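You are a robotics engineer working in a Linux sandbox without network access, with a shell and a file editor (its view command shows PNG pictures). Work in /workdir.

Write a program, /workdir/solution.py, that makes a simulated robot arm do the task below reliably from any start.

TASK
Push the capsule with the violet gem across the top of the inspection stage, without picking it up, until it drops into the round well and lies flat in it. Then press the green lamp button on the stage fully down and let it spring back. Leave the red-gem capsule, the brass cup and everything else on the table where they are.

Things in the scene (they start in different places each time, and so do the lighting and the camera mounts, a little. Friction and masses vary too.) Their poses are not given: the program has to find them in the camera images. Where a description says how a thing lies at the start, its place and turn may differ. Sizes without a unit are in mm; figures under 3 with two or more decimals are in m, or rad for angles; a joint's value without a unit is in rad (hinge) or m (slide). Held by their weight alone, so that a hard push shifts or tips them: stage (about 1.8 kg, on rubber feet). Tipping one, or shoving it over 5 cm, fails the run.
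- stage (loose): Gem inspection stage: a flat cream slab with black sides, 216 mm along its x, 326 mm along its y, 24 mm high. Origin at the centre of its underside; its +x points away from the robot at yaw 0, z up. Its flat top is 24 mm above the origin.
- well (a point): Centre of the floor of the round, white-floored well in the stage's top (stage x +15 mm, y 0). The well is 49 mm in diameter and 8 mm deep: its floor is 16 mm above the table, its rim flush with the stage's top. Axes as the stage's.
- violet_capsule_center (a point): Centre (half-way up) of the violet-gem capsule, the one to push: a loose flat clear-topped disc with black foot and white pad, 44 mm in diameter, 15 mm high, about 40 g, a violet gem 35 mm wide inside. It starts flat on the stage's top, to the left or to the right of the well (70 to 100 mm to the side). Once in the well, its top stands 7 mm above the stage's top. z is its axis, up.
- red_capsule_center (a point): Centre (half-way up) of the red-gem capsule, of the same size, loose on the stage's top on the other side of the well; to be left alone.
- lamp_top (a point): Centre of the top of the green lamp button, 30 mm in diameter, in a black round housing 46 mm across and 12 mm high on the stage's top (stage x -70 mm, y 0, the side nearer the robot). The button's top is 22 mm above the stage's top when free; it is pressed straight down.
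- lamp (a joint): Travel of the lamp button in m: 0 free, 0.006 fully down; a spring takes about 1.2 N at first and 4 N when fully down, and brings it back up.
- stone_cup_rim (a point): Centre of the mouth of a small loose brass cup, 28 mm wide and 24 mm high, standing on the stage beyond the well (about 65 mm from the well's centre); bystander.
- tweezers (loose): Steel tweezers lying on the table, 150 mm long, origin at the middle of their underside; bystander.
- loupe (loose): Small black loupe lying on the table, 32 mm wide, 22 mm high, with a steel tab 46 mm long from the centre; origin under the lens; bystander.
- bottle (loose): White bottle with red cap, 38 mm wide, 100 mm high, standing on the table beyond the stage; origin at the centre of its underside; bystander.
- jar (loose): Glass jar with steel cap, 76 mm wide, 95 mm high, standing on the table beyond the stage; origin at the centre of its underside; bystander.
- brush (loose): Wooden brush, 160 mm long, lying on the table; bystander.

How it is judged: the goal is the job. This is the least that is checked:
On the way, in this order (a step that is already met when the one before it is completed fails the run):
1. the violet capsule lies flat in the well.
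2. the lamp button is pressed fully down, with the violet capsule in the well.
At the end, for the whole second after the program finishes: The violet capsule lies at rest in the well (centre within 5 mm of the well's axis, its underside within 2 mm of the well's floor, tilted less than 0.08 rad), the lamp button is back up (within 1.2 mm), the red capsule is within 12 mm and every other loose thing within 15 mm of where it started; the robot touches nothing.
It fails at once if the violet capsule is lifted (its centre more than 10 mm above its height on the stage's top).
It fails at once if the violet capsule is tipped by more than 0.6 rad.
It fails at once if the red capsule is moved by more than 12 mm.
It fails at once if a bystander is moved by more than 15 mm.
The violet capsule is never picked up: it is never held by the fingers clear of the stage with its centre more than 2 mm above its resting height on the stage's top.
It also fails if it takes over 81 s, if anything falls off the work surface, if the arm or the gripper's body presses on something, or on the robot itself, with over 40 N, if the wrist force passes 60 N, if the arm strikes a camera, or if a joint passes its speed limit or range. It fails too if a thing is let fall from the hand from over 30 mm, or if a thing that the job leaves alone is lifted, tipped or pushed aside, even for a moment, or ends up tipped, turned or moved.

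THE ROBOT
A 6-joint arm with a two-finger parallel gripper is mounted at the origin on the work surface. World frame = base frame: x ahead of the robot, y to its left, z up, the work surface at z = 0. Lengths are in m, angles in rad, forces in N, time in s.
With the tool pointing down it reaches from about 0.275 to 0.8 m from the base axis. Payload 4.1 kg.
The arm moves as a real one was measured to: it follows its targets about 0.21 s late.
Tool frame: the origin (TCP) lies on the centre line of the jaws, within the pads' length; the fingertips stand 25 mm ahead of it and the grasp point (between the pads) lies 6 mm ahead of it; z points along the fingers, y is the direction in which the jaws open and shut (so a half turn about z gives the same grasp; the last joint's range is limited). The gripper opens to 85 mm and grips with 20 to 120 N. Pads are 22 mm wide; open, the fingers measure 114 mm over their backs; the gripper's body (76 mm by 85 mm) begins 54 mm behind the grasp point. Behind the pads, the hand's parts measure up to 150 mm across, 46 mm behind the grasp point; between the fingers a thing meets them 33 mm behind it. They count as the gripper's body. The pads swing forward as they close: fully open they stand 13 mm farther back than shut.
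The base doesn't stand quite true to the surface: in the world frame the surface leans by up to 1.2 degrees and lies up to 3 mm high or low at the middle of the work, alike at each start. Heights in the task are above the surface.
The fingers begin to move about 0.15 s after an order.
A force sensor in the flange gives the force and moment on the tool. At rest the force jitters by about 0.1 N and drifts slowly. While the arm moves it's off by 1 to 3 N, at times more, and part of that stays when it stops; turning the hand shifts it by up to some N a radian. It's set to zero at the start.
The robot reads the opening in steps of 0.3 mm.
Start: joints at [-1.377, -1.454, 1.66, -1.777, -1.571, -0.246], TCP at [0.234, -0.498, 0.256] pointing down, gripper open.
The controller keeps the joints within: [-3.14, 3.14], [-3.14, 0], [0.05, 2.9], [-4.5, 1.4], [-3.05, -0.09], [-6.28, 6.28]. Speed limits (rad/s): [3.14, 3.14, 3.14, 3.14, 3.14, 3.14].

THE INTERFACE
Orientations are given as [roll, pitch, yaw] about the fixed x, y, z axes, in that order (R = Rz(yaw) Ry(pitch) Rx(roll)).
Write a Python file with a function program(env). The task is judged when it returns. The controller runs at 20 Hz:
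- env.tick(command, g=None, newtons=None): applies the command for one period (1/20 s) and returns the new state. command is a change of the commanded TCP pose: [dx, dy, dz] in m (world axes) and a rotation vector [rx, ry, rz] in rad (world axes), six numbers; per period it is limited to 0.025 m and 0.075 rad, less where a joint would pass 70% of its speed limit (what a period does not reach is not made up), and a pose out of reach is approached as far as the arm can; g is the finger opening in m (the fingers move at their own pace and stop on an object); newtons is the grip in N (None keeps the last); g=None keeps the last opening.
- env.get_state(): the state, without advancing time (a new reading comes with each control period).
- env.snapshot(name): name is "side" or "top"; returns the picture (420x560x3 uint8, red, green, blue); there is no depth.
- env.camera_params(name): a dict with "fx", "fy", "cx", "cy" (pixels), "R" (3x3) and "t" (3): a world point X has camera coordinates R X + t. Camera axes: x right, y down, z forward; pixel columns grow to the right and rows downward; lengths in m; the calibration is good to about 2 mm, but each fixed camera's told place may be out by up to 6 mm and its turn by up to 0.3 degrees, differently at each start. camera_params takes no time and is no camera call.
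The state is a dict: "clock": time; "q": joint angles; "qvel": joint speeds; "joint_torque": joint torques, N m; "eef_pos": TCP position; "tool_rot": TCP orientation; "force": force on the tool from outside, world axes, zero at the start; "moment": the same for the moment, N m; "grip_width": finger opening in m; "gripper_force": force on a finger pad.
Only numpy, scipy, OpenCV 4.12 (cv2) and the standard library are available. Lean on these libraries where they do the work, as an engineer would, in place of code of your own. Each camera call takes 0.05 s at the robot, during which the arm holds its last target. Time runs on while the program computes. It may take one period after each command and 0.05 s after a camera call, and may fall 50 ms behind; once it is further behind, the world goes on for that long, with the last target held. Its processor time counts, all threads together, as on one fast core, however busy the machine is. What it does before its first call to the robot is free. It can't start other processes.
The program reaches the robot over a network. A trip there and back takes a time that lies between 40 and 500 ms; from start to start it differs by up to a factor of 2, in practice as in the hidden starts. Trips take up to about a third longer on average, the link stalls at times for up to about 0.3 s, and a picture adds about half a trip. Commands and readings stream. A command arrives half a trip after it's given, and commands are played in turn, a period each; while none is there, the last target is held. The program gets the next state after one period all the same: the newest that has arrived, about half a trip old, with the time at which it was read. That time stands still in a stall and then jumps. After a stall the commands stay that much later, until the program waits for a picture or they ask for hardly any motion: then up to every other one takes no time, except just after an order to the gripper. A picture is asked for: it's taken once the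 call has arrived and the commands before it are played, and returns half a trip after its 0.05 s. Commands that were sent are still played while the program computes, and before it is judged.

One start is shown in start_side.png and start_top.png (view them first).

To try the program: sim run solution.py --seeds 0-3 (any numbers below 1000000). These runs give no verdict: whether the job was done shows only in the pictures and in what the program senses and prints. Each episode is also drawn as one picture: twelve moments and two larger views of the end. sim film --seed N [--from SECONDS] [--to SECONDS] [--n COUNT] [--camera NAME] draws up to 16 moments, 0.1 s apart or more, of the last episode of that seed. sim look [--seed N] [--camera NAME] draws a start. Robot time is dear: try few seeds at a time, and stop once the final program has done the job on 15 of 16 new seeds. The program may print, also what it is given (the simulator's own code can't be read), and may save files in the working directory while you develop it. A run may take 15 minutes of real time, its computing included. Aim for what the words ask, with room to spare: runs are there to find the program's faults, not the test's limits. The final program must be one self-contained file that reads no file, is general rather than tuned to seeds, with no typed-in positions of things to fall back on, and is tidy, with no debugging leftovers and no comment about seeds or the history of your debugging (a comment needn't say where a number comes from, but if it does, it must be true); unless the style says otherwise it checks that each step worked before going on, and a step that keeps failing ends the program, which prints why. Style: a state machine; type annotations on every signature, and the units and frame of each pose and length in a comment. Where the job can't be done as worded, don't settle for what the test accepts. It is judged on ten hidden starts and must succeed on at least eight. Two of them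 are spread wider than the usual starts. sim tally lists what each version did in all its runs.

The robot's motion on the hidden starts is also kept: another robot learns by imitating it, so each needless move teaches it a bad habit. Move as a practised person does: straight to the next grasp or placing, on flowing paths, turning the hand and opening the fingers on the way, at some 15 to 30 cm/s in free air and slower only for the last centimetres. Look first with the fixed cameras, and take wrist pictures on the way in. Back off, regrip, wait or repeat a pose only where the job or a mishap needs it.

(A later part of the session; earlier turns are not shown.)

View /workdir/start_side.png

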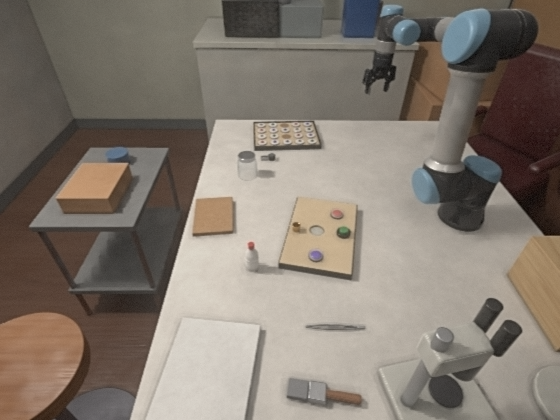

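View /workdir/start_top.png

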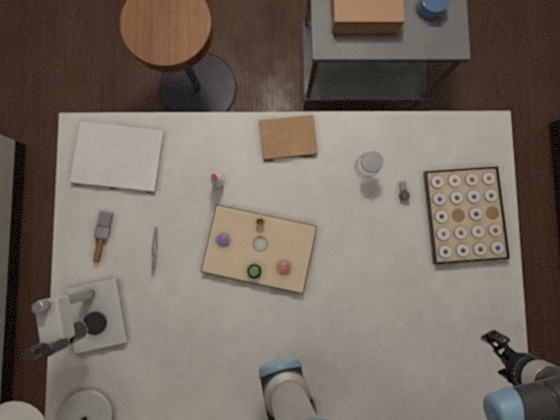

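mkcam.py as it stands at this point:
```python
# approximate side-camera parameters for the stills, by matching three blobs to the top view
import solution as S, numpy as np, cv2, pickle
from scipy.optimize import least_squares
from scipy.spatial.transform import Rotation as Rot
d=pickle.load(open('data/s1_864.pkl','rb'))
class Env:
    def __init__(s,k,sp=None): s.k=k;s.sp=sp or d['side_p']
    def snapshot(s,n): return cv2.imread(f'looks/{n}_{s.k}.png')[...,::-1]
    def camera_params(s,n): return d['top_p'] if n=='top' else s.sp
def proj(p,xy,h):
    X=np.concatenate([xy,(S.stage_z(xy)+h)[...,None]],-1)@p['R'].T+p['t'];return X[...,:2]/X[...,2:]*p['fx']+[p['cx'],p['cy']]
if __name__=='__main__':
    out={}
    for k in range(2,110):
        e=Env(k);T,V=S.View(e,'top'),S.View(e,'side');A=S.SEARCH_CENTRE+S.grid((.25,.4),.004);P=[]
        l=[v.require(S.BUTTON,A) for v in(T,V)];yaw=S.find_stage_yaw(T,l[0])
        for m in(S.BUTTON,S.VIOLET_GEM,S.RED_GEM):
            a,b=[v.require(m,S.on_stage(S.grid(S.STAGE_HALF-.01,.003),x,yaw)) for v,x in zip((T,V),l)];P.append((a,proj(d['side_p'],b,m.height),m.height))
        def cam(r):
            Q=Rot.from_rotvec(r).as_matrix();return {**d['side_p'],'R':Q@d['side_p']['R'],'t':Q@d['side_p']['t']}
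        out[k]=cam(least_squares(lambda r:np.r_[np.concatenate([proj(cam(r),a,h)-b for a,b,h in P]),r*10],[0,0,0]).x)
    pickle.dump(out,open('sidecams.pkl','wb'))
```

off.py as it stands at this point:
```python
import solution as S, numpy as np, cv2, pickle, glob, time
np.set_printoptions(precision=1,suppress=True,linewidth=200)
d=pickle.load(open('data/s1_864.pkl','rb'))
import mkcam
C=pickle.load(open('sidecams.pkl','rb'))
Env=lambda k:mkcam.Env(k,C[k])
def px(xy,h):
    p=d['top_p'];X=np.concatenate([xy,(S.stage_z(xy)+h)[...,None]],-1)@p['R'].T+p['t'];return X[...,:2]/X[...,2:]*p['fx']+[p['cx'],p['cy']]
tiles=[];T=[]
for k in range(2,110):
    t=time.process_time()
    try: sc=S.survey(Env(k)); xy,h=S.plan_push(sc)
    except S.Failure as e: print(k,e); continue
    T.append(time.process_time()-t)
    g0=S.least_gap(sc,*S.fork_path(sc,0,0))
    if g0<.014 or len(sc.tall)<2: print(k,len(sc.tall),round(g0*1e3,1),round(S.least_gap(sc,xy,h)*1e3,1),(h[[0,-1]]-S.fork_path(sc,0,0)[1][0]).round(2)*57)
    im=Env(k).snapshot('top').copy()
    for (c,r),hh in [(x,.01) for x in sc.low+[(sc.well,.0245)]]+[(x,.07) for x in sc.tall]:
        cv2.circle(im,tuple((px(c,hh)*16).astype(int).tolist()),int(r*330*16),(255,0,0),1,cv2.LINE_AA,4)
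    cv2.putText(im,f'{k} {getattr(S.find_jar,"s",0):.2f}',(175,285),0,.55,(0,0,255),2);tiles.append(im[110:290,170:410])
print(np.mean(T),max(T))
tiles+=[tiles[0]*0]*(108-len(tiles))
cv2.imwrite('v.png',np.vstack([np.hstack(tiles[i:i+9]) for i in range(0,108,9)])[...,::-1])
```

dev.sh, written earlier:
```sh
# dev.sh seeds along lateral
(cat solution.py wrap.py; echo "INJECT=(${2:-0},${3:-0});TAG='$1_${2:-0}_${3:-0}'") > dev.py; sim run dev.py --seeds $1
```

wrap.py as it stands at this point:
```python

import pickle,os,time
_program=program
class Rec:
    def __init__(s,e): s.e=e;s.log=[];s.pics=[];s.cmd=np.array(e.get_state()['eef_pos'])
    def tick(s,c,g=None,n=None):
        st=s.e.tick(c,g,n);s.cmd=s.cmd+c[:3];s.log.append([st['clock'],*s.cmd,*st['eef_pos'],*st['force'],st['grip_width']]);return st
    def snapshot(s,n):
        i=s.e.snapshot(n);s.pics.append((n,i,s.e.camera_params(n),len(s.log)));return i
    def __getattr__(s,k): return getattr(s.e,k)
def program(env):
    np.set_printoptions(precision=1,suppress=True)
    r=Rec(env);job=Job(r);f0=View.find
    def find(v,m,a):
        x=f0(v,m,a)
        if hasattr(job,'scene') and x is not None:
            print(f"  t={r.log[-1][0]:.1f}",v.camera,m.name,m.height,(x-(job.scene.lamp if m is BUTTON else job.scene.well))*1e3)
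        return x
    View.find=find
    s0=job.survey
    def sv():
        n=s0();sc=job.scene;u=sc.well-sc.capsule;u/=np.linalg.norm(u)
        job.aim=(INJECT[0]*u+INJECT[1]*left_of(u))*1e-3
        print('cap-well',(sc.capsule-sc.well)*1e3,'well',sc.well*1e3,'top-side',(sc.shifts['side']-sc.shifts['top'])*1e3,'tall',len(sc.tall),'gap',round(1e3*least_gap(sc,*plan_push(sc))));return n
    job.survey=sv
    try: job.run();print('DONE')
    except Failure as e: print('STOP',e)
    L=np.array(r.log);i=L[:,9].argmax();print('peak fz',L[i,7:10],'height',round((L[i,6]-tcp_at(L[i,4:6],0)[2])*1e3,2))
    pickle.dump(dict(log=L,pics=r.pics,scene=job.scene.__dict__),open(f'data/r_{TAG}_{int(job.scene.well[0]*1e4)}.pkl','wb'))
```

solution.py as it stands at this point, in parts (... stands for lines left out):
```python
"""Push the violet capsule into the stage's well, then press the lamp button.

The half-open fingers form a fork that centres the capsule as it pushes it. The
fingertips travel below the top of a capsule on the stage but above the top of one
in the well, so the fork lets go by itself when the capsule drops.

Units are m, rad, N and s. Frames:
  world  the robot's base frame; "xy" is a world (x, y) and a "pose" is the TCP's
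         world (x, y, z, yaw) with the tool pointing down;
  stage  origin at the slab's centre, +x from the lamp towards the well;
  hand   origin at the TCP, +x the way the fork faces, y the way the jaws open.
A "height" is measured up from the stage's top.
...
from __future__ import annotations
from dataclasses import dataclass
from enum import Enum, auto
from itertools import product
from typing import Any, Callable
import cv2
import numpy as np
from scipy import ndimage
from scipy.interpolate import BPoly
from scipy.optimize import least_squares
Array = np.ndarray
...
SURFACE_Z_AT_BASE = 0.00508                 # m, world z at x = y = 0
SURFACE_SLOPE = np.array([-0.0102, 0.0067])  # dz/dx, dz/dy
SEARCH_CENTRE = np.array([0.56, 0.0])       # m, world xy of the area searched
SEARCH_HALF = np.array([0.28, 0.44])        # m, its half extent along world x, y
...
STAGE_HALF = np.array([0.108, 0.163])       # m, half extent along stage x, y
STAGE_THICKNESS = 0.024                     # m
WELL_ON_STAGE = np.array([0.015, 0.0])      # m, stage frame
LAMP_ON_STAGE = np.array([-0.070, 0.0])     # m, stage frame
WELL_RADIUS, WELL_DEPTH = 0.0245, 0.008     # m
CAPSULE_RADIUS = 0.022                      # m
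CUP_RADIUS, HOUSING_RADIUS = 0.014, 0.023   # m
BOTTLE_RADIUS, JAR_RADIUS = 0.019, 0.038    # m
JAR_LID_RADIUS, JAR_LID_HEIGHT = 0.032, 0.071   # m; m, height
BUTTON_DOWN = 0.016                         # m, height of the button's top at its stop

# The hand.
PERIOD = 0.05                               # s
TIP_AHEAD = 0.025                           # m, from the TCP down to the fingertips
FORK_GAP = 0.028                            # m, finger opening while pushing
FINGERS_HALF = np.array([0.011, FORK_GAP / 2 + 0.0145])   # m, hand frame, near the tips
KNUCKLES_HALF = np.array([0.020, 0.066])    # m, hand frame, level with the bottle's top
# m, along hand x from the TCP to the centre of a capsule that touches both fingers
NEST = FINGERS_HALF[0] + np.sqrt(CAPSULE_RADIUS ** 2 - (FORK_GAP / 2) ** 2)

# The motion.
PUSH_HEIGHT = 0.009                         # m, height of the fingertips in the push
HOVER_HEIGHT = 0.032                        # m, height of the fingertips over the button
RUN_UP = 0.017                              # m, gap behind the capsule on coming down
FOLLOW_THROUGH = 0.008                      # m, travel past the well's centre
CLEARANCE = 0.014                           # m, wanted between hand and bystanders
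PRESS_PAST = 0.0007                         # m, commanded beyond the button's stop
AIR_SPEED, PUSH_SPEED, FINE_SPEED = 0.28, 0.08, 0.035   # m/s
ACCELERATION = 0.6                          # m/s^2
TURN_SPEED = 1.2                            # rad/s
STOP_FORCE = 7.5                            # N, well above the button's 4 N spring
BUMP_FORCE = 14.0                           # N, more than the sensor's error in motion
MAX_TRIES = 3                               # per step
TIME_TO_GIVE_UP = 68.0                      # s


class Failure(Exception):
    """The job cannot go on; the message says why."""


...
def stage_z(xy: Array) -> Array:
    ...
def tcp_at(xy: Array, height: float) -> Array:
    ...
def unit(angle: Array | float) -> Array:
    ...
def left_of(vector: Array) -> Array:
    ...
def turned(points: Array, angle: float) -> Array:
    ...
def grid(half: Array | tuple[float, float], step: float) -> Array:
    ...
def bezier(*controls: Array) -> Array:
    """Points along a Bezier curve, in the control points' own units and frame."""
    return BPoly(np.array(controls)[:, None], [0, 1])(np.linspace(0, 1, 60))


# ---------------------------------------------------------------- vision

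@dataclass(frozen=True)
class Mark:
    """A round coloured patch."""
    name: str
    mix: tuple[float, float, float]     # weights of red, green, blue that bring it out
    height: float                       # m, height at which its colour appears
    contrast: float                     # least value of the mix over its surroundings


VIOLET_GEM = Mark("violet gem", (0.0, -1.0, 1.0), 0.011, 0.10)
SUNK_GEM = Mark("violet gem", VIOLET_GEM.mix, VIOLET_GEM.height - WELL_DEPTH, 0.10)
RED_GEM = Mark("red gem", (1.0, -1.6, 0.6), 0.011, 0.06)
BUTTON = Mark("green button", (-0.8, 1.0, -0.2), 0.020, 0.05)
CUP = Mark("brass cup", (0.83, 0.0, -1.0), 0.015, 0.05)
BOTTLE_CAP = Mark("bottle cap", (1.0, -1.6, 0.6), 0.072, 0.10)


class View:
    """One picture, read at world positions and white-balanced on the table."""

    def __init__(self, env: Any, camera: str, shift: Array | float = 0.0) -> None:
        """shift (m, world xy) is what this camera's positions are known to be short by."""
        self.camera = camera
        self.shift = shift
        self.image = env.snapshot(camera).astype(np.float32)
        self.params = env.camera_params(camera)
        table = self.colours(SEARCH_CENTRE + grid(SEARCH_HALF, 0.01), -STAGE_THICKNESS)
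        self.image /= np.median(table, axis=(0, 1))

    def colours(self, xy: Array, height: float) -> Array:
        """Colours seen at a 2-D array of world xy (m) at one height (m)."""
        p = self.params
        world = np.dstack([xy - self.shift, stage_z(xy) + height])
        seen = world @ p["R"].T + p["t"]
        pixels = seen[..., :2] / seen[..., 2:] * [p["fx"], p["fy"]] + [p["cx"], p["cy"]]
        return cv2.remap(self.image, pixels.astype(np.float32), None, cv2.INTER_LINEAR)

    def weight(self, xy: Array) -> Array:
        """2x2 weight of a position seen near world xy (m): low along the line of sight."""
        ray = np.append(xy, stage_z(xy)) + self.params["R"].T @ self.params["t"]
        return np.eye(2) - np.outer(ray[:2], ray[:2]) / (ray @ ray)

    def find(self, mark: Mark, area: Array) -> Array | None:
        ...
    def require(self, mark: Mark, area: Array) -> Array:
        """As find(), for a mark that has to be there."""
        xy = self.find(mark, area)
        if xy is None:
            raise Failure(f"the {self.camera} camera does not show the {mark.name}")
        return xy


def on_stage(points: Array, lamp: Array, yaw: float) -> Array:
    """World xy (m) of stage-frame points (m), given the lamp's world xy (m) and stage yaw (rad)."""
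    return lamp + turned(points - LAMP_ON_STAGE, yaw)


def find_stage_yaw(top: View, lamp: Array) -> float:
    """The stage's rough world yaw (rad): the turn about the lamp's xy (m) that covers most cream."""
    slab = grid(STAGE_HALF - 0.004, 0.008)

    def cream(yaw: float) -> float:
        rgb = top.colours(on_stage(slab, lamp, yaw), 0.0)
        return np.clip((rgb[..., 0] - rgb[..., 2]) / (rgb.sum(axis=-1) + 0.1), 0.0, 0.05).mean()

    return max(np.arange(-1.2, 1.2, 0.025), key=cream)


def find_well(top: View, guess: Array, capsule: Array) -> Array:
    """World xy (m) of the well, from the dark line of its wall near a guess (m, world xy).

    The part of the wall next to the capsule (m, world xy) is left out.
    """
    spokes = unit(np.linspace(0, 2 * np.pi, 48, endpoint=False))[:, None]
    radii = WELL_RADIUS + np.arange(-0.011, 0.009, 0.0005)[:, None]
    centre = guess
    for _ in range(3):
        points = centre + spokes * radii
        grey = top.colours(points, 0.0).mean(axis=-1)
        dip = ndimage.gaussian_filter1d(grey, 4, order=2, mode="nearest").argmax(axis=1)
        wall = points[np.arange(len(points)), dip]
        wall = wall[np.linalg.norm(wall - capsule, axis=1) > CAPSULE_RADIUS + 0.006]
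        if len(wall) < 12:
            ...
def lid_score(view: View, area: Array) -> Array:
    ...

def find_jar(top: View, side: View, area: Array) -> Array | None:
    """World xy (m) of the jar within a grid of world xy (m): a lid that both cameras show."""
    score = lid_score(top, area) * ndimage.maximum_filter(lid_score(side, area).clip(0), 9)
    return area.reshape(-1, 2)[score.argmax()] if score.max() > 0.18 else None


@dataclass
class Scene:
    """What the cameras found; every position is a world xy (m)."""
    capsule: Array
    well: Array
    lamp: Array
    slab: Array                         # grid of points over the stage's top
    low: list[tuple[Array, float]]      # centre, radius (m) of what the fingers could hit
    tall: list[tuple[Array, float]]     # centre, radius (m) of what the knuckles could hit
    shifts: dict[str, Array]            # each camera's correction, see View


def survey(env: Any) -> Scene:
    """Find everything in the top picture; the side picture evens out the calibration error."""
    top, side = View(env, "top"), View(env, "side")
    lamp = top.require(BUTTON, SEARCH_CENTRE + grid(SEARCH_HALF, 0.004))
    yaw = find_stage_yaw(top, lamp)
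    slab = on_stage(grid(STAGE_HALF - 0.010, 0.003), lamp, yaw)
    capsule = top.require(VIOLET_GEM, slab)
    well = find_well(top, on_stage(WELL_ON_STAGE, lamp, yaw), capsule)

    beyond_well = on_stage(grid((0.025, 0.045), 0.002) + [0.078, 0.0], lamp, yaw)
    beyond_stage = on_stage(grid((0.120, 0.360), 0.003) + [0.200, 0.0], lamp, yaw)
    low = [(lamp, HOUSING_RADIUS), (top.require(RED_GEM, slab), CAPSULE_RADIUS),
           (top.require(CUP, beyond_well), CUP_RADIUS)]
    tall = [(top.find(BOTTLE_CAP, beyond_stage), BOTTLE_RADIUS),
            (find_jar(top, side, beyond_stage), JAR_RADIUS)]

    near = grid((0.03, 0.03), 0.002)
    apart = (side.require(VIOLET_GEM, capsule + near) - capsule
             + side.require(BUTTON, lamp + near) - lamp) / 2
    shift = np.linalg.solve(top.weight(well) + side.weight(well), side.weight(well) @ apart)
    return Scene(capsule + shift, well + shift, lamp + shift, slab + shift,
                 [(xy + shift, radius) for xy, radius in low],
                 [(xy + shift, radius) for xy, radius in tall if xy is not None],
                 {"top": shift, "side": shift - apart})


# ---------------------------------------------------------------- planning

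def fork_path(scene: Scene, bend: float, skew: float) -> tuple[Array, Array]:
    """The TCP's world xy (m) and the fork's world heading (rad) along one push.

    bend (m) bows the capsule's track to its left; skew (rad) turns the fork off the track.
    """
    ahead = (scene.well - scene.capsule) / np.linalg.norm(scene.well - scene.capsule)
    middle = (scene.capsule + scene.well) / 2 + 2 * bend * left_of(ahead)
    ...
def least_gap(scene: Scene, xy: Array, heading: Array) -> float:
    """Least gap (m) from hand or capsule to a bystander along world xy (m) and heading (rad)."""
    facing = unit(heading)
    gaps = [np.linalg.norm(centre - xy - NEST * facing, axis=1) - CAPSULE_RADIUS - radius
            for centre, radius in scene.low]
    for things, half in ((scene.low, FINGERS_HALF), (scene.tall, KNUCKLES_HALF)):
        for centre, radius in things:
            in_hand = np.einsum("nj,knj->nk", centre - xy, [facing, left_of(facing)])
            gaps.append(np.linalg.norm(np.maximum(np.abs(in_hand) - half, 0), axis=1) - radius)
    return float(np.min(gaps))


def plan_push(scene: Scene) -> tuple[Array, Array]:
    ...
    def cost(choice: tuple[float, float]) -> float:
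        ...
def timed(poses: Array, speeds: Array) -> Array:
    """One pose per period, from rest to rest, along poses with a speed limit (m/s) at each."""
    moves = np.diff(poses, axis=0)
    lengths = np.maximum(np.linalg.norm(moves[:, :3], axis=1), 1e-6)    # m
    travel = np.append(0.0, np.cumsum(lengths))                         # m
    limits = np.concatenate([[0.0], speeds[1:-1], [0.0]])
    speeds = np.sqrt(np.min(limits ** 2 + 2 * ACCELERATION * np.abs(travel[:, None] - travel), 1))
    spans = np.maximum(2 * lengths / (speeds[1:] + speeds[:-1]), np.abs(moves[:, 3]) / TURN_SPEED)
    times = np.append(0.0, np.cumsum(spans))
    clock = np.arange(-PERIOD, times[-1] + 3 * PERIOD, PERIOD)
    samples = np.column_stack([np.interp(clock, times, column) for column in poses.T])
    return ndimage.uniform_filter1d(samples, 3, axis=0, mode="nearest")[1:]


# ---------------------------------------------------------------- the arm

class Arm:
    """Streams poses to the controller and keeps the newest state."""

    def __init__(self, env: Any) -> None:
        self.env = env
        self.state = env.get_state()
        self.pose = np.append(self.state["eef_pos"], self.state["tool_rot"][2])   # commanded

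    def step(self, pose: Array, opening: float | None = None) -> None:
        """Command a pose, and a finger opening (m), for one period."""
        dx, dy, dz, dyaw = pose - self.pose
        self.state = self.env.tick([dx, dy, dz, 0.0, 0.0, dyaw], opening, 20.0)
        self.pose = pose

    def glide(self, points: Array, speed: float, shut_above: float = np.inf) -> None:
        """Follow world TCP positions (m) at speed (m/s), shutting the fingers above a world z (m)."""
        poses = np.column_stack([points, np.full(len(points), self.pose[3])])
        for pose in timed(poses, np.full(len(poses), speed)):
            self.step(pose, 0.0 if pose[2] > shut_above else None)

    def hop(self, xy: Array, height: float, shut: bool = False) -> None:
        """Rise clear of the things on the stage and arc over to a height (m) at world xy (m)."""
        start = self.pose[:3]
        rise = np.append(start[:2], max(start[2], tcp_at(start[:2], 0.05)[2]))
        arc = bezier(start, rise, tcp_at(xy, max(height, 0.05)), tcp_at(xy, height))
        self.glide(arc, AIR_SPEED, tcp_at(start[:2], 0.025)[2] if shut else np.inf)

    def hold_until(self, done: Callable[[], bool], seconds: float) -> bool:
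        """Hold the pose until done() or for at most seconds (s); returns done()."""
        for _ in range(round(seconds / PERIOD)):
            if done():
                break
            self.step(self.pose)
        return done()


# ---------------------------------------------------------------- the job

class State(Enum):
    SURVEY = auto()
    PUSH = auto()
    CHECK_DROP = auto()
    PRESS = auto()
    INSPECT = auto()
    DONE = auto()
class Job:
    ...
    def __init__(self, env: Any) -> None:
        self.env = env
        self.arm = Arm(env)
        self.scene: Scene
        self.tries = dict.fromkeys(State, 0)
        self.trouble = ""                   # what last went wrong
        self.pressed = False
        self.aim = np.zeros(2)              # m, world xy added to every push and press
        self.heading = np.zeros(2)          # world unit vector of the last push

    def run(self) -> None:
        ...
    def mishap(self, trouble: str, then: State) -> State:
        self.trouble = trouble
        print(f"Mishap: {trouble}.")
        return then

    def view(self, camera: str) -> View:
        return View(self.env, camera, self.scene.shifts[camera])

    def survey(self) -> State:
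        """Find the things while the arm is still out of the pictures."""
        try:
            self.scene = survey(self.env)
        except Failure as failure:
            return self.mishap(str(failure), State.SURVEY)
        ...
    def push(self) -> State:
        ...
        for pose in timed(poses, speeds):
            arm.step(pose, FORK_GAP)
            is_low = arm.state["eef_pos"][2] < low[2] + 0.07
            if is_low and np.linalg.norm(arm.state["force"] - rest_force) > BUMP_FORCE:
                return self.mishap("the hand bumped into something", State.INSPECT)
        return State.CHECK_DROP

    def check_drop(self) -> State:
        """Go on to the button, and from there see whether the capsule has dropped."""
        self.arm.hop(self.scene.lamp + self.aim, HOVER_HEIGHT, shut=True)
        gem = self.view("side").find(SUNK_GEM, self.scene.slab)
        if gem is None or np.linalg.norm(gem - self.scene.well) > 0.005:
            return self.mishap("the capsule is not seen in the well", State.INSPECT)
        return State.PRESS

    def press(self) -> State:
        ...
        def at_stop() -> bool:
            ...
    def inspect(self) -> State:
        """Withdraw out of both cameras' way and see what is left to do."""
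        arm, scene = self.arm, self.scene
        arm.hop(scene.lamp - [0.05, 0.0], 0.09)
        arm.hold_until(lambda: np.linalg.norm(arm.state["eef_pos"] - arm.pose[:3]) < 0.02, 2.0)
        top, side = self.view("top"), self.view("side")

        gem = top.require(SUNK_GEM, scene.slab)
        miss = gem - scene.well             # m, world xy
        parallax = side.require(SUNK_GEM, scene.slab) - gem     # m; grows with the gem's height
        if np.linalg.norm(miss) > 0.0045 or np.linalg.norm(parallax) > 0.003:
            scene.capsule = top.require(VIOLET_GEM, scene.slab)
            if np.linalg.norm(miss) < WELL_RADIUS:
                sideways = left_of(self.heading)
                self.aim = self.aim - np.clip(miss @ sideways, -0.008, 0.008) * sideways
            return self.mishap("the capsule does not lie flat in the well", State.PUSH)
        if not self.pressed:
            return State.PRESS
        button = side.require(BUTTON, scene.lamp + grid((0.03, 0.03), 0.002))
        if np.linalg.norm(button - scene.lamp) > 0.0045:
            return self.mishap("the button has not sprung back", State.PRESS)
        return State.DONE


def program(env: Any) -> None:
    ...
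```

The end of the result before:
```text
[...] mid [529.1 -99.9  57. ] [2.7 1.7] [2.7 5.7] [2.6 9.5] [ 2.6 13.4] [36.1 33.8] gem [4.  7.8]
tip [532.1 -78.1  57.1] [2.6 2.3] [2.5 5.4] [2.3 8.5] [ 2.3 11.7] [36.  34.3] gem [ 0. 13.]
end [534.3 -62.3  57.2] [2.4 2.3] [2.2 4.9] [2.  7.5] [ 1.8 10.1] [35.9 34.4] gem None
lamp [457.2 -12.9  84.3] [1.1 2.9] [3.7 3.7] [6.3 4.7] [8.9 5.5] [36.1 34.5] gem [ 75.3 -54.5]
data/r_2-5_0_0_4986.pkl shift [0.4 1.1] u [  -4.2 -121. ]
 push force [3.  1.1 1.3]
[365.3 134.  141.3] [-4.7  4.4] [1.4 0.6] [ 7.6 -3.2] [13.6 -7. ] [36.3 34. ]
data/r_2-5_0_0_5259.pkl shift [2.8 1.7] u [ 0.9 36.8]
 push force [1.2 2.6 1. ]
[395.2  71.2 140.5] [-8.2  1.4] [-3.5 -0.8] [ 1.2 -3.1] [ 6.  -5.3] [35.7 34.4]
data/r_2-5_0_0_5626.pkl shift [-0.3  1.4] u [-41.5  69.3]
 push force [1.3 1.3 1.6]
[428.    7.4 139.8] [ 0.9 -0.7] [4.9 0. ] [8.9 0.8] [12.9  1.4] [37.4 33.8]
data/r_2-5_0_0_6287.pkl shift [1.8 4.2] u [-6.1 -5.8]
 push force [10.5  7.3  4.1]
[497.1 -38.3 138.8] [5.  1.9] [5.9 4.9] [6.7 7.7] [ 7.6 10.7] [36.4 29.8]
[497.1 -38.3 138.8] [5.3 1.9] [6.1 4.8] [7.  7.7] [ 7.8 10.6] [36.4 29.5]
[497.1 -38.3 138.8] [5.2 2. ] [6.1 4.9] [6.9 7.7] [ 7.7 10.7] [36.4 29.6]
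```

```bash
cd /workdir; python3 - <<'E'
s=open('solution.py').read()
def rep(a,b):
    global s
    assert s.count(a)==1,(s.count(a),a); s=s.replace(a,b)
def between(a,b,new):
    global s
    i=s.index(a);j=s.index(b,i); s=s[:i]+new+s[j:]
rep("(1.0, -1.6, 0.6), 0.011, 0.06","(1.0, -1.3, 0.3), 0.011, 0.06")
rep("""in the well, so the fork lets go by itself when the capsule drops.
""","""in the well, so the fork lets go by itself when the capsule drops. The top camera's
calibration error is larger than the well's clearance, so on the way down one picture
of the robot's own wrist measures that error, and the push is corrected by it.
""")
rep("""FORK_GAP = 0.028 ""","""CAP_ABOVE_TCP = 0.300                       # m, from the TCP up to the blue wrist cap
CAP_RADIUS = 0.036                          # m
FORK_GAP = 0.028 """)
rep("""HOVER_HEIGHT = 0.032 ""","""AIM_HEIGHT = 0.026                          # m, their height when the aim is checked
HOVER_HEIGHT = 0.032 """)
rep("RUN_UP = 0.017","RUN_UP = 0.013");rep("FOLLOW_THROUGH = 0.008","FOLLOW_THROUGH = 0.004");rep("BUMP_FORCE = 14.0","BUMP_FORCE = 10.0")
rep('''"""shift (m, world xy) is what this camera's positions are known to be short by."""''','''"""shift (m, world xy) is added to positions to make them agree with the top camera."""''')
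between("    def weight(","    def find(","")
rep('''@dataclass
class Scene:
    """What the cameras found; every position is a world xy (m)."""''','''def find_wrist_error(top: View, tcp: Array) -> Array | None:
    """World xy offset (m) from where the wrist cap appears to where it is, given the TCP (m)."""
    patch = tcp[:2] + grid((0.06, 0.06), 0.001)
    rgb = top.colours(patch, tcp[2] + CAP_ABOVE_TCP - stage_z(tcp[:2]))
    blue = rgb[..., 2] - rgb[..., 0]
    middle = (len(patch) // 2,) * 2
    labels, _ = ndimage.label(blue > 0.5 * blue[middle])
    cap = patch[labels == labels[middle]]
    radius = 0.001 * np.sqrt(len(cap) / np.pi)      # m
    if blue[middle] < 0.1 or abs(radius - CAP_RADIUS) > 0.003:
        return None
    return tcp[:2] - cap.mean(axis=0)


@dataclass
class Scene:
    """The things as the top camera places them; every position is a world xy (m)."""''')
between("    lamp: Array\n    slab","def survey",'''    lamp: Array
    cup: Array
    red: Array
    slab: Array                         # grid of points over the stage's top
    tall: list[tuple[Array, float]]     # centre, radius (m) of what the knuckles could hit
    side_shift: Array                   # m, world xy; see View

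    def low(self) -> list[tuple[Array, float]]:
        """Centre (m, world xy) and radius (m) of what the fingers could hit."""
        return [(self.lamp, HOUSING_RADIUS), (self.cup, CUP_RADIUS), (self.red, CAPSULE_RADIUS)]

    def follow_stage(self, top: View) -> None:
        """If the stage has slipped, as the cup riding on it shows, move what is on it along."""
        cup = top.find(CUP, self.cup + NEARBY)
        if cup is not None and np.linalg.norm(cup - self.cup) > 0.002:
            slip = cup - self.cup       # m, world xy
            for points in (self.well, self.lamp, self.cup, self.red, self.slab):
                points += slip


''')
rep("""BOTTLE_CAP = Mark(""","""BOTTLE_CAP = Mark(""")
rep("""def on_stage(""","""NEARBY = grid((0.024, 0.024), 0.002)        # m, world xy offsets searched round a known place


def on_stage(""")
rep("Find everything in the top picture; the side picture evens out the calibration error.","Find everything in the top picture, and line the side camera up with it.")
between("    low = [(lamp","\n\n# ---------------------------------------------------------------- planning",'''    tall = [(top.find(BOTTLE_CAP, beyond_stage), BOTTLE_RADIUS),
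            (find_jar(top, side, beyond_stage), JAR_RADIUS)]
    side_shift = (capsule - side.require(VIOLET_GEM, capsule + NEARBY)
                  + lamp - side.require(BUTTON, lamp + NEARBY)) / 2
    return Scene(capsule, well, lamp, top.require(CUP, beyond_well), top.require(RED_GEM, slab),
                 slab, [(xy, radius) for xy, radius in tall if xy is not None], side_shift)
''')
rep("in scene.low]","in scene.low()]");rep("(scene.low, F","(scene.low(), F")
rep("    PUSH = auto()","    APPROACH = auto()\n    AIM = auto()\n    PUSH = auto()")
between("        self.aim = np.zeros(2)","    def check_drop",'''        self.aim = np.zeros(2)              # m, world xy from the Scene's places to the true ones
        self.push_poses = np.empty((0, 4))  # the planned push, before the aim is added

    def run(self) -> None:
        steps = {State.SURVEY: self.survey, State.APPROACH: self.approach,
                 State.AIM: self.take_aim, State.PUSH: self.push,
                 State.CHECK_DROP: self.check_drop, State.PRESS: self.press,
                 State.INSPECT: self.inspect}
        state = State.SURVEY
        while state is not State.DONE:
            self.tries[state] += 1
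            if state in (State.SURVEY, State.APPROACH, State.PRESS):
                if self.tries[state] > MAX_TRIES:
                    raise Failure(f"after {MAX_TRIES} tries, {self.trouble}")
                if self.arm.state["clock"] > TIME_TO_GIVE_UP:
                    raise Failure(f"time has run out; {self.trouble}")
            state = steps[state]()

    def mishap(self, trouble: str, then: State) -> State:
        self.trouble = trouble
        print(f"Mishap: {trouble}.")
        return then

    def side_view(self) -> View:
        return View(self.env, "side", self.scene.side_shift)

    def survey(self) -> State:
        """Find the things while the arm is still out of the pictures."""
        try:
            self.scene = survey(self.env)
        except Failure as failure:
            return self.mishap(str(failure), State.SURVEY)
        return State.APPROACH

    def approach(self) -> State:
        """Swoop down to just above the start of the push, turning and setting the fork on the way."""
        arm = self.arm
        xy, heading = plan_push(self.scene)
        yaw = heading + np.pi * np.round((arm.pose[3] - heading[0]) / np.pi)
        self.push_poses = np.column_stack([tcp_at(xy, PUSH_HEIGHT), yaw])

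        start, behind = arm.pose[:3], xy[0] + self.aim
        halfway = np.append((start[:2] + behind) / 2, start[2])
        above = np.append(behind, min(start[2], tcp_at(behind, 0.15)[2]))
        swoop = bezier(start, halfway, above, tcp_at(behind, AIM_HEIGHT))
        share = np.minimum(np.linspace(0.0, 1.3, len(swoop)), 1.0)
        swoop_yaw = arm.pose[3] + (yaw[0] - arm.pose[3]) * share ** 2 * (3 - 2 * share)
        speeds = np.where(swoop[:, 2] < swoop[-1, 2] + 0.010, FINE_SPEED, AIR_SPEED)
        for pose in timed(np.column_stack([swoop, swoop_yaw]), speeds):
            arm.step(pose, FORK_GAP)
        return State.AIM

    def take_aim(self) -> State:
        """Measure the top camera's error on the wrist, right where the work is."""
        top = View(self.env, "top")
        error = find_wrist_error(top, self.env.get_state()["eef_pos"])
        if error is None:
            return self.mishap("the wrist is not seen, so the aim stays as it is", State.PUSH)
        self.aim = error
        return State.PUSH

    def push(self) -> State:
        """Dip behind the capsule and push it over the well, in one motion."""
        arm = self.arm
        self.pressed = False
        level = self.push_poses + np.append(self.aim, [0.0, 0.0])
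        dip = bezier(arm.pose, level[0] + [0.0, 0.0, 0.008, 0.0], level[0], level[4])
        poses = np.vstack([dip, level[5:]])
        to_go = np.linalg.norm(poses[:, :3] - poses[-1, :3], axis=1)    # m
        speeds = np.where(to_go < FOLLOW_THROUGH + 0.012, FINE_SPEED, PUSH_SPEED)
        speeds[len(dip)] = FINE_SPEED
        free_force = arm.state["force"]
        for pose in timed(poses, speeds):
            arm.step(pose)
            if np.linalg.norm(arm.state["force"] - free_force) > BUMP_FORCE:
                return self.mishap("the hand bumped into something", State.INSPECT)
        return State.CHECK_DROP

''')
rep('self.view("side").find','self.side_view().find')
rep('top, side = self.view("top"), self.view("side")\n','top, side = View(self.env, "top"), self.side_view()\n        scene.follow_stage(top)\n')
between("            if np.linalg.norm(miss) < WELL_RADIUS","            return self.mishap(\"the capsule does not lie","")
rep('flat in the well", State.PUSH','flat in the well", State.APPROACH')
rep("scene.lamp + grid((0.03, 0.03), 0.002)","scene.lamp + NEARBY")
rep("TIME_TO_GIVE_UP = 68.0","TIME_TO_GIVE_UP = 64.0")
open('solution.py','w').write(s)

s=open('wrap.py').read()
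between("    s0=job.survey","    try: job.run",'''    a0=job.take_aim
    def aim():
        n=a0();sc=job.scene;u=sc.well-sc.capsule;u/=np.linalg.norm(u)
        print('cap-well',(sc.capsule-sc.well)*1e3,'well',sc.well*1e3,'side_shift',sc.side_shift*1e3,'aim',job.aim*1e3,'to go',(job.arm.pose[:3]-env.get_state()['eef_pos'])*1e3,'gap',round(1e3*least_gap(sc,*plan_push(sc))))
        if job.tries[State.AIM]==1 and any(INJECT):
            off=(INJECT[0]*u+INJECT[1]*left_of(u))*1e-3;k=len(job.push_poses)
            job.push_poses[:,:2]+=np.clip(np.linspace(-.3,1.2,k),0,1)[:,None]*off
            print('expect',(off+FOLLOW_THROUGH*u)*1e3,'u',u*100)
        return n
    job.take_aim=aim
''')
rep("job.scene.lamp if m is BUTTON else job.scene.well","job.scene.lamp if m is BUTTON else job.scene.cup if m is CUP else job.scene.well")
rep("m.name,m.height,","m.name,round(m.height,3),")
rep("i=L[:,9].argmax();","low=(L[:,6]-tcp_at(L[:,4:6],0)[:,2]<.012);print('push force',np.abs(L[low,7:10]).max(0));i=L[:,9].argmax();")
open('wrap.py','w').write(s)
E
sed -i 's/sc.low+/sc.low()+/' off.py; python3 mkcam.py; python3 off.py | grep -v ' 1 '; sh dev.sh 6-9 -24 0
```

```text
25 2 5.4 15.2 [  9.7 -21.1]
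54 the side camera does not show the violet gem
56 2 9.7 13.7 [11.4 11.4]
58 the side camera does not show the violet gem
61 2 12.4 14.3 [-5.7 -5.7]
71 2 8.5 14.7 [-17.1 -17.1]
74 2 -3.0 15.6 [-21.1   9.7]
86 2 13.1 15.0 [5.7 5.7]
101 2 0.1 15.1 [ 15.4 -15.4]
109 2 13.1 15.0 [5.7 5.7]
0.07163657952830184 0.08316407199999998
seed 6: ran (19.32 s, 0.05 s of it while the program computed)
  peaks (forces smoothed over 0.04 s; joint_speed as a share of its limit): {'wrist_N': 12.36, 'joint_speed': 0.33}
  printed:
    cap-well [16. 97.] well [524.1 -87.1] side_shift [-1.9 -9.3] aim [5.5 3.1] to go [ 0.   0.  -0.4] gap 24
    expect [ 3.3 19.7] u [-16.3 -98.7]
      t=7.5 side violet gem 0.003 [ 4.6 10.2]
    Mishap: the capsule is not seen in the well.
      t=8.9 top brass cup 0.015 [-0.1  0. ]
      t=8.9 top violet gem 0.003 [ 6.  20.6]
      t=8.9 side violet gem 0.003 [4.3 9.5]
      t=8.9 top violet gem 0.011 [ 6.2 21.1]
    Mishap: the capsule does not lie flat in the well.
    cap-well [ 6.2 21.1] well [524.1 -87.1] side_shift [-1.9 -9.3] aim [5.6 0.6] to go [ 0.   0.  -0.4] gap 21
      t=14.1 side violet gem 0.003 [-0.3 -1.8]
      t=17.0 top brass cup 0.015 [-0.2  0.1]
      t=17.0 top violet gem 0.003 [ 0.  -0.1]
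      t=17.0 side violet gem 0.003 [-0.4 -1.9]
      t=17.0 side green button 0.02 [0.1 1.8]
    DONE
    push force [2.3 2.4 1.3]
    peak fz [-3.   1.  11.1] height 15.65
seed 7: ran (19.96 s, 0.05 s of it while the program computed)
  peaks (forces smoothed over 0.04 s; joint_speed as a share of its limit): {'wrist_N': 11.03, 'joint_speed': 0.36}
  printed:
    cap-well [ -33.5 -107.8] well [567.  173.3] side_shift [-4.4 -6.2] aim [2.4 2.4] to go [ 0.   0.  -0.3] gap 28
    expect [ -5.9 -19.1] u [29.7 95.5]
      t=7.7 side violet gem 0.003 [ -5.6 -28. ]
    Mishap: the capsule is not seen in the well.
      t=9.3 top brass cup 0.015 [-0.4 -0. ]
      t=9.3 top violet gem 0.003 [ -4.  -18.6]
      t=9.3 side violet gem 0.003 [ -5.8 -28. ]
      t=9.3 top violet gem 0.011 [ -4.3 -19.6]
    Mishap: the capsule does not lie flat in the well.
    cap-well [ -4.3 -19.6] well [567.  173.3] side_shift [-4.4 -6.2] aim [3.7 5.3] to go [ 0.  -0.  -0.4] gap 26
      t=14.7 side violet gem 0.003 [ 0.9 -0.6]
      t=17.6 top brass cup 0.015 [-0.7 -0.2]
      t=17.6 top violet gem 0.003 [0.9 1. ]
      t=17.6 side violet gem 0.003 [ 0.7 -0.4]
      t=17.6 side green button 0.02 [0.2 0.7]
    DONE
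    push force [1.6 3.  1.4]
    peak fz [-4.6 -2.2 10. ] height 15.72
seed 8: ran (21.01 s, 0.05 s of it while the program computed)
  peaks (forces smoothed over 0.04 s; joint_speed as a share of its limit): {'wrist_N': 11.79, 'joint_speed': 0.28}
  printed:
    cap-well [-12.1 119.5] well [541.1 176.7] side_shift [3.7 3.5] aim [-1.2  9.3] to go [ 0.   0.  -0.4] gap 20
    expect [-2.  19.9] u [ 10.1 -99.5]
      t=9.0 side violet gem 0.003 [-4.4 18.2]
    Mishap: the capsule is not seen in the well.
      t=10.5 top brass cup 0.015 [ 0.3 -0. ]
      t=10.5 top violet gem 0.003 [-3.2 26.7]
      t=10.5 side violet gem 0.003 [-4.5 18.1]
      t=10.5 top violet gem 0.011 [-3.1 25.6]
    Mishap: the capsule does not lie flat in the well.
    cap-well [-3.1 25.6] well [541.1 176.7] side_shift [3.7 3.5] aim [0.4 8.2] to go [ 0.   0.  -0.4] gap 21
      t=15.7 side violet gem 0.003 [-0.9 -2.5]
      t=18.7 top brass cup 0.015 [-0.2 -0.1]
      t=18.7 top violet gem 0.003 [-0.7 -1.3]
      t=18.7 side violet gem 0.003 [-0.7 -2.5]
      t=18.7 side green button 0.02 [ 0.1 -0.6]
    DONE
    push force [2.1 2.9 1.4]
    peak fz [-5.9  1.5 10.2] height 15.7
seed 9: ran (20.86 s, 0.05 s of it while the program computed)
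  peaks (forces smoothed over 0.04 s; joint_speed as a share of its limit): {'wrist_N': 11.61, 'joint_speed': 0.28}
  printed:
    cap-well [ -8.  108.7] well [553.8 128.1] side_shift [  3.  -11.6] aim [-5.7  0.4] to go [ 0.   0.  -0.3] gap 30
    expect [-1.5 19.9] u [  7.3 -99.7]
      t=8.6 side violet gem 0.003 [-2.4 15.2]
    Mishap: the capsule is not seen in the well.
      t=10.1 top brass cup 0.015 [ 0.1 -0.2]
      t=10.1 top violet gem 0.003 [-0.4 24.2]
      t=10.1 side violet gem 0.003 [-2.3 15.1]
      t=10.1 top violet gem 0.011 [-0.6 23.3]
    Mishap: the capsule does not lie flat in the well.
    cap-well [-0.6 23.3] well [553.8 128.1] side_shift [  3.  -11.6] aim [-4.8 -0.8] to go [ 0.   0.  -0.4] gap 31
      t=15.4 side violet gem 0.003 [-0.1 -0.4]
      t=18.4 top brass cup 0.015 [ 0.  -0.1]
      t=18.4 top violet gem 0.003 [ 0.1 -0.4]
      t=18.4 side violet gem 0.003 [-0.2 -0.5]
      t=18.4 side green button 0.02 [1.1 1.4]
    DONE
    push force [1.4 1.7 1.6]
    peak fz [-5.6 -1.8  9.7] height 15.69
seed 6 drawn, picture: /workdir/pics/film_13_6.png
seed 7 drawn, picture: /workdir/pics/film_13_7.png
seed 8 drawn, picture: /workdir/pics/film_13_8.png
seed 9 drawn, picture: /workdir/pics/film_13_9.png
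4 run
```

```bash
cd /workdir; cat > v.py <<'E'
import pickle,glob,numpy as np,cv2,solution as S,os
np.set_printoptions(precision=1,suppress=True,linewidth=200)
class E:
    def __init__(s,i,p): s.i=i;s.p=p
    def snapshot(s,n): return s.i
    def camera_params(s,n): return s.p
res={524:(2.9,1.4),567:(1.6,-.5),541:(-1.1,5.7),553:(.9,3.4)}
rows=[];D=[]
for f in sorted(glob.glob('data/r_6-9*')):
    d=pickle.load(open(f,'rb'));L=d['log'];P=[(S.View(E(i,p),'top'),L[k-1,1:4]) for n,i,p,k in d['pics'][2:] if n=='top']
    D.append((np.array(res[int(d['scene']['well'][0]*1e3)]),P))
    rows.append(np.hstack([cv2.resize(v.colours(t[:2]+S.grid((.055,.055),.001),t[2]+.29-S.stage_z(t[:2]))[::-1,::-1]*180,None,fx=3,fy=3) for v,t in P]))
cv2.imwrite('v.png',np.hstack([np.vstack(rows[:2]),np.vstack(rows[2:])])[...,::-1].clip(0,255).astype('u1'))
base=[S.find_wrist_error(*P[0]) for r,P in D]
for H in(.3,.295,.29,.285,.28):
    S.CAP_ABOVE_TCP=H;print(H)
    for (r,P),b in zip(D,base):
        e=[S.find_wrist_error(*p) for p in P];print('  resid',r+(e[0]-b)*1e3,'aims',*[None if x is None else x*1e3 for x in e],P[0][1][:2]*1e3)
E
python3 v.py
```

View /workdir/v.png

```text
0.3
  resid [2.9 1.4] aims [5.6 3.1] [ 1.9 -1.2] [5.6 0.6] [ 3.2 -1. ] [546.8  50.4]
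  resid [-1.1  5.7] aims [-1.2  9.2] [-3.1  7.1] [0.4 8.2] [-2.   7.2] [524.9 337. ]
  resid [0.9 3.4] aims [-5.6  0.4] [-7.3 -1.6] [-4.8 -0.9] [-7.1 -1.6] [542.8 277.6]
  resid [ 1.6 -0.5] aims [2.5 2.4] [-1.6  7.5] [3.7 5.3] [-1.4  7.4] [521.4  26.3]
0.295
  resid [2.9 1.2] aims [5.6 2.9] [ 2.9 -0.6] [5.7 0.9] [ 4.2 -0.5] [546.8  50.4]
  resid [-0.9  4. ] aims [-1.   7.5] [-2.2  6.4] [0.5 6.9] [-1.1  6.5] [524.9 337. ]
  resid [0.7 2. ] aims [-5.8 -1.1] [-6.8 -2.3] [-5.  -1.9] [-6.5 -2.3] [542.8 277.6]
  resid [ 1.5 -0.5] aims [2.4 2.4] [-1.1  6.4] [3.3 4.7] [-0.8  6.3] [521.4  26.3]
0.29
  resid [3. 1.] aims [5.6 2.7] [ 3.9 -0. ] [5.7 1.1] [5.3 0.1] [546.8  50.4]
  resid [-0.9  2.2] aims [-1.   5.7] [-1.4  5.6] [0.6 5.7] [-0.2  5.7] [524.9 337. ]
  resid [0.6 0.4] aims [-5.9 -2.6] [-6.1 -3.2] [-5.1 -2.9] [-5.9 -3.1] [542.8 277.6]
  resid [ 1.4 -0.6] aims [2.3 2.4] [-0.6  5.3] [3.2 4.1] [-0.4  5.2] [521.4  26.3]
0.285
  resid [3.1 0.7] aims [5.8 2.5] [4.9 0.5] [5.8 1.3] [6.3 0.7] [546.8  50.4]
  resid [-0.8  0.4] aims [-0.8  4. ] [-0.5  4.9] [0.7 4.4] [0.7 5. ] [524.9 337. ]
  resid [ 0.4 -1.1] aims [-6.1 -4.1] [-5.5 -3.9] [-5.2 -3.9] [-5.4 -3.9] [542.8 277.6]
  resid [ 1.5 -0.7] aims [2.3 2.3] [-0.1  4.3] [2.9 3.5] [0.1 4.2] [521.4  26.3]
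0.28
  resid [3.1 0.6] aims [5.8 2.3] [6.  1.1] [5.8 1.5] [7.4 1.3] [546.8  50.4]
  resid [-0.6 -1.3] aims [-0.7  2.2] [0.3 4.1] [0.7 3.1] [1.5 4.1] [524.9 337. ]
  resid [ 0.3 -2.5] aims [-6.3 -5.5] [-4.9 -4.7] [-5.4 -4.9] [-4.7 -4.7] [542.8 277.6]
  resid [ 1.4 -0.7] aims [2.3 2.2] [0.4 3.2] [2.6 3. ] [0.6 3. ] [521.4  26.3]
```

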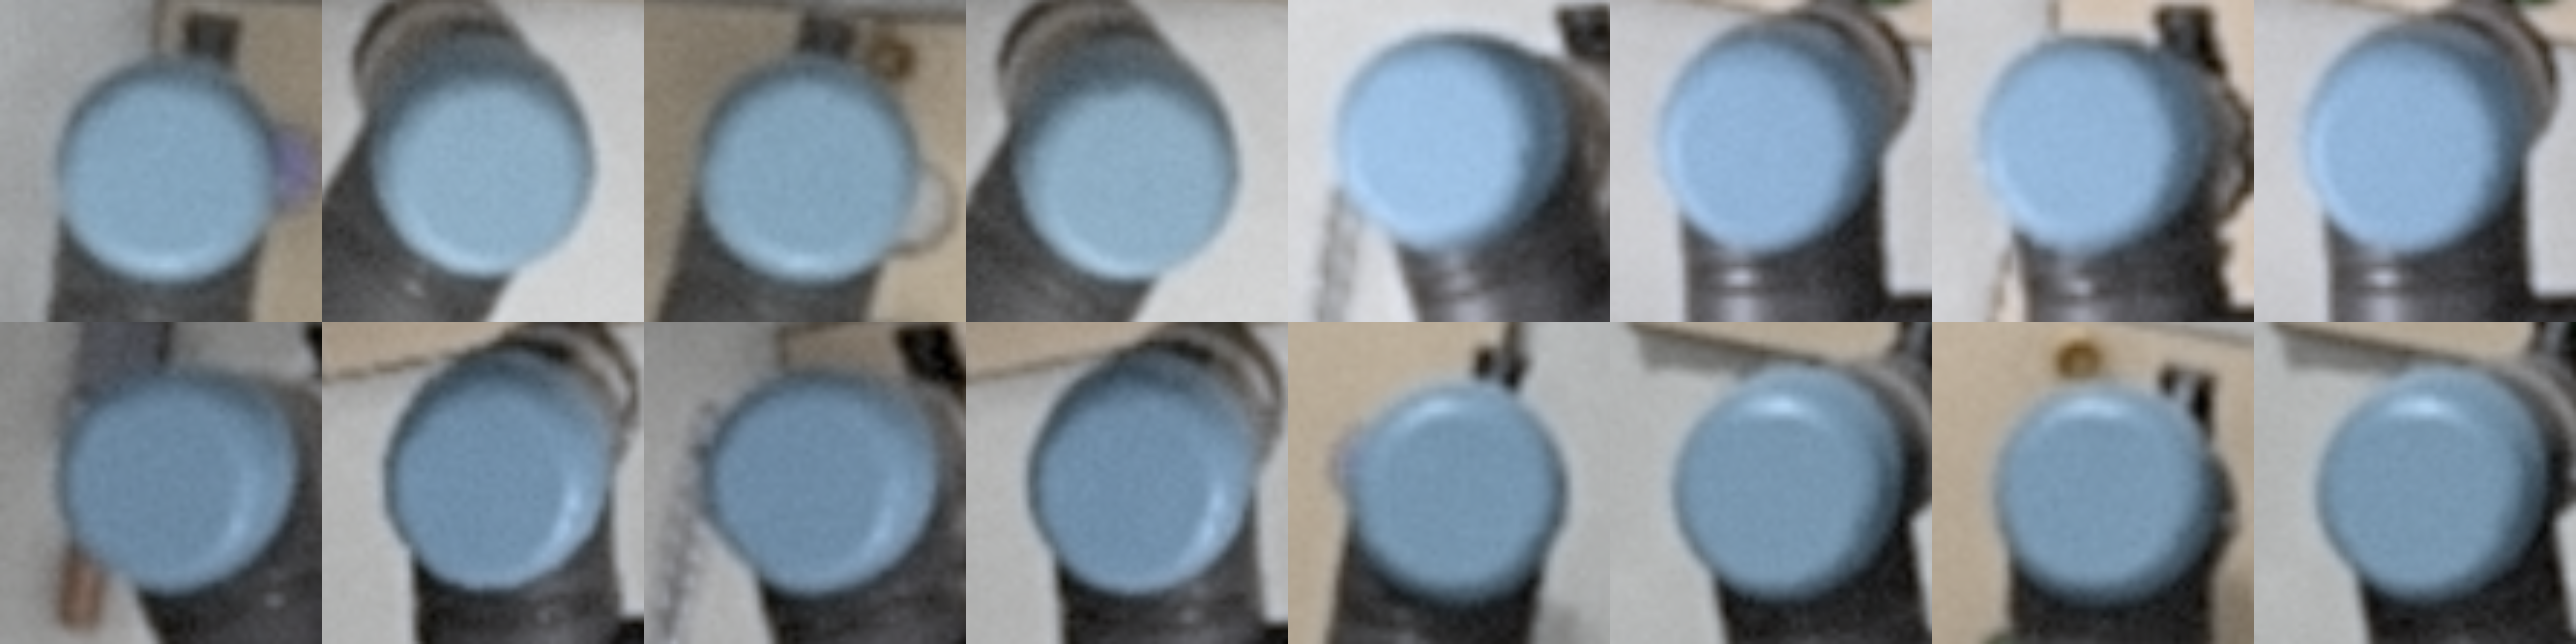

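```bash
cd /workdir; cat > v2.py <<'E'
exec(open('v.py').read().split('cv2.imwrite')[0])
def fe(top,tcp,H,mode,th):
    patch=tcp[:2]+S.grid((.06,.06),.001);rgb=top.colours(patch,tcp[2]+H-S.stage_z(tcp[:2]))
    b=rgb[...,1]-rgb[...,0]
    if mode: b=b/(cv2.GaussianBlur(rgb[...,1],(0,0),3)+mode)
    lab,_=S.ndimage.label(b>th*b[60,60]);c=patch[lab==lab[60,60]]
    return tcp[:2]-c.mean(0),np.sqrt(len(c)/np.pi),b[60,60]
S.CAP_ABOVE_TCP=.3;base=[S.find_wrist_error(*P[0]) for r,P in D]
for mode,th in((0,.5),(0,.3),(.1,.5),(.1,.65),(.3,.5)):
  for H in(.29,.285,.28):
    R=[];sp=[];rad=[]
    for (r,P),b in zip(D,base):
        e=[fe(*p,H,mode,th) for p in P];R.append(r+(e[0][0]-b)*1e3);sp.append(np.std([x[0] for x in e],0)*1e3);rad+=[x[1:] for x in e]
    print(mode,th,H,np.array(R).ravel(),'rms %.2f spread %.2f'%(np.sqrt(np.mean(np.square(R))),np.mean(sp)),np.min(rad,0)*[1,100],np.max(rad,0)*[1,100])
E
python3 v2.py
```

```text
0 0.5 0.29 [ 3.  -0.1 -0.9  2.2  0.3  0.9  1.5 -0.3] rms 1.50 spread 0.72 [35.9 15.7] [38.6 19.8]
0 0.5 0.285 [ 3.1 -0.4 -0.8  0.3  0.1 -0.6  1.5 -0.4] rms 1.29 spread 0.54 [36.1 15.4] [38.8 19.8]
0 0.5 0.28 [ 3.2 -0.6 -0.7 -1.4 -0.  -2.1  1.5 -0.4] rms 1.58 spread 0.55 [36.3 15.3] [39.1 19.8]
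0 0.3 0.29 [ 2.2 -0.6 -1.6  1.9 -0.2  1.3  1.9  0.5] rms 1.45 spread 0.79 [38.1 15.7] [41.  19.8]
0 0.3 0.285 [ 2.2 -0.8 -1.5  0.1 -0.3 -0.2  1.8  0.4] rms 1.20 spread 0.56 [38.3 15.4] [41.3 19.8]
0 0.3 0.28 [ 2.2 -1.  -1.4 -1.6 -0.5 -1.7  1.8  0.4] rms 1.46 spread 0.58 [38.6 15.3] [41.5 19.8]
0.1 0.5 0.29 [ 2.5  0.1 -1.2  2.4  0.6  3.7  3.8 -0.2] rms 2.28 spread 1.20 [37.5 16.1] [40.2 18.4]
0.1 0.5 0.285 [ 2.5 -0.1 -1.1  0.7  0.4  2.2  3.8 -0.3] rms 1.85 spread 0.88 [37.7 16.1] [40.4 18.6]
0.1 0.5 0.28 [ 2.6 -0.3 -1.  -1.1  0.3  0.7  3.8 -0.3] rms 1.73 spread 0.74 [37.9 15.9] [40.7 18.6]
0.1 0.65 0.29 [ 2.6  0.2 -0.9  2.5  0.5  4.1  4.1 -0.3] rms 2.45 spread 1.20 [35.9 16.1] [38.8 18.4]
0.1 0.65 0.285 [ 2.7  0.1 -0.8  0.7  0.3  2.7  4.1 -0.3] rms 2.00 spread 0.87 [36.1 16.1] [39.1 18.6]
0.1 0.65 0.28 [ 2.8 -0.2 -0.7 -1.   0.2  1.2  4.1 -0.3] rms 1.86 spread 0.71 [36.4 15.9] [39.3 18.6]
0.3 0.5 0.29 [ 2.5  0.  -1.2  2.4  0.4  3.3  3.3 -0.2] rms 2.09 spread 1.10 [37.2 13.5] [39.8 15.1]
0.3 0.5 0.285 [ 2.6 -0.2 -1.1  0.6  0.3  1.8  3.2 -0.3] rms 1.65 spread 0.81 [37.4 13.5] [40.1 15.2]
0.3 0.5 0.28 [ 2.6 -0.4 -1.  -1.1  0.1  0.3  3.2 -0.3] rms 1.58 spread 0.67 [37.6 13.4] [40.3 15.2]
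```

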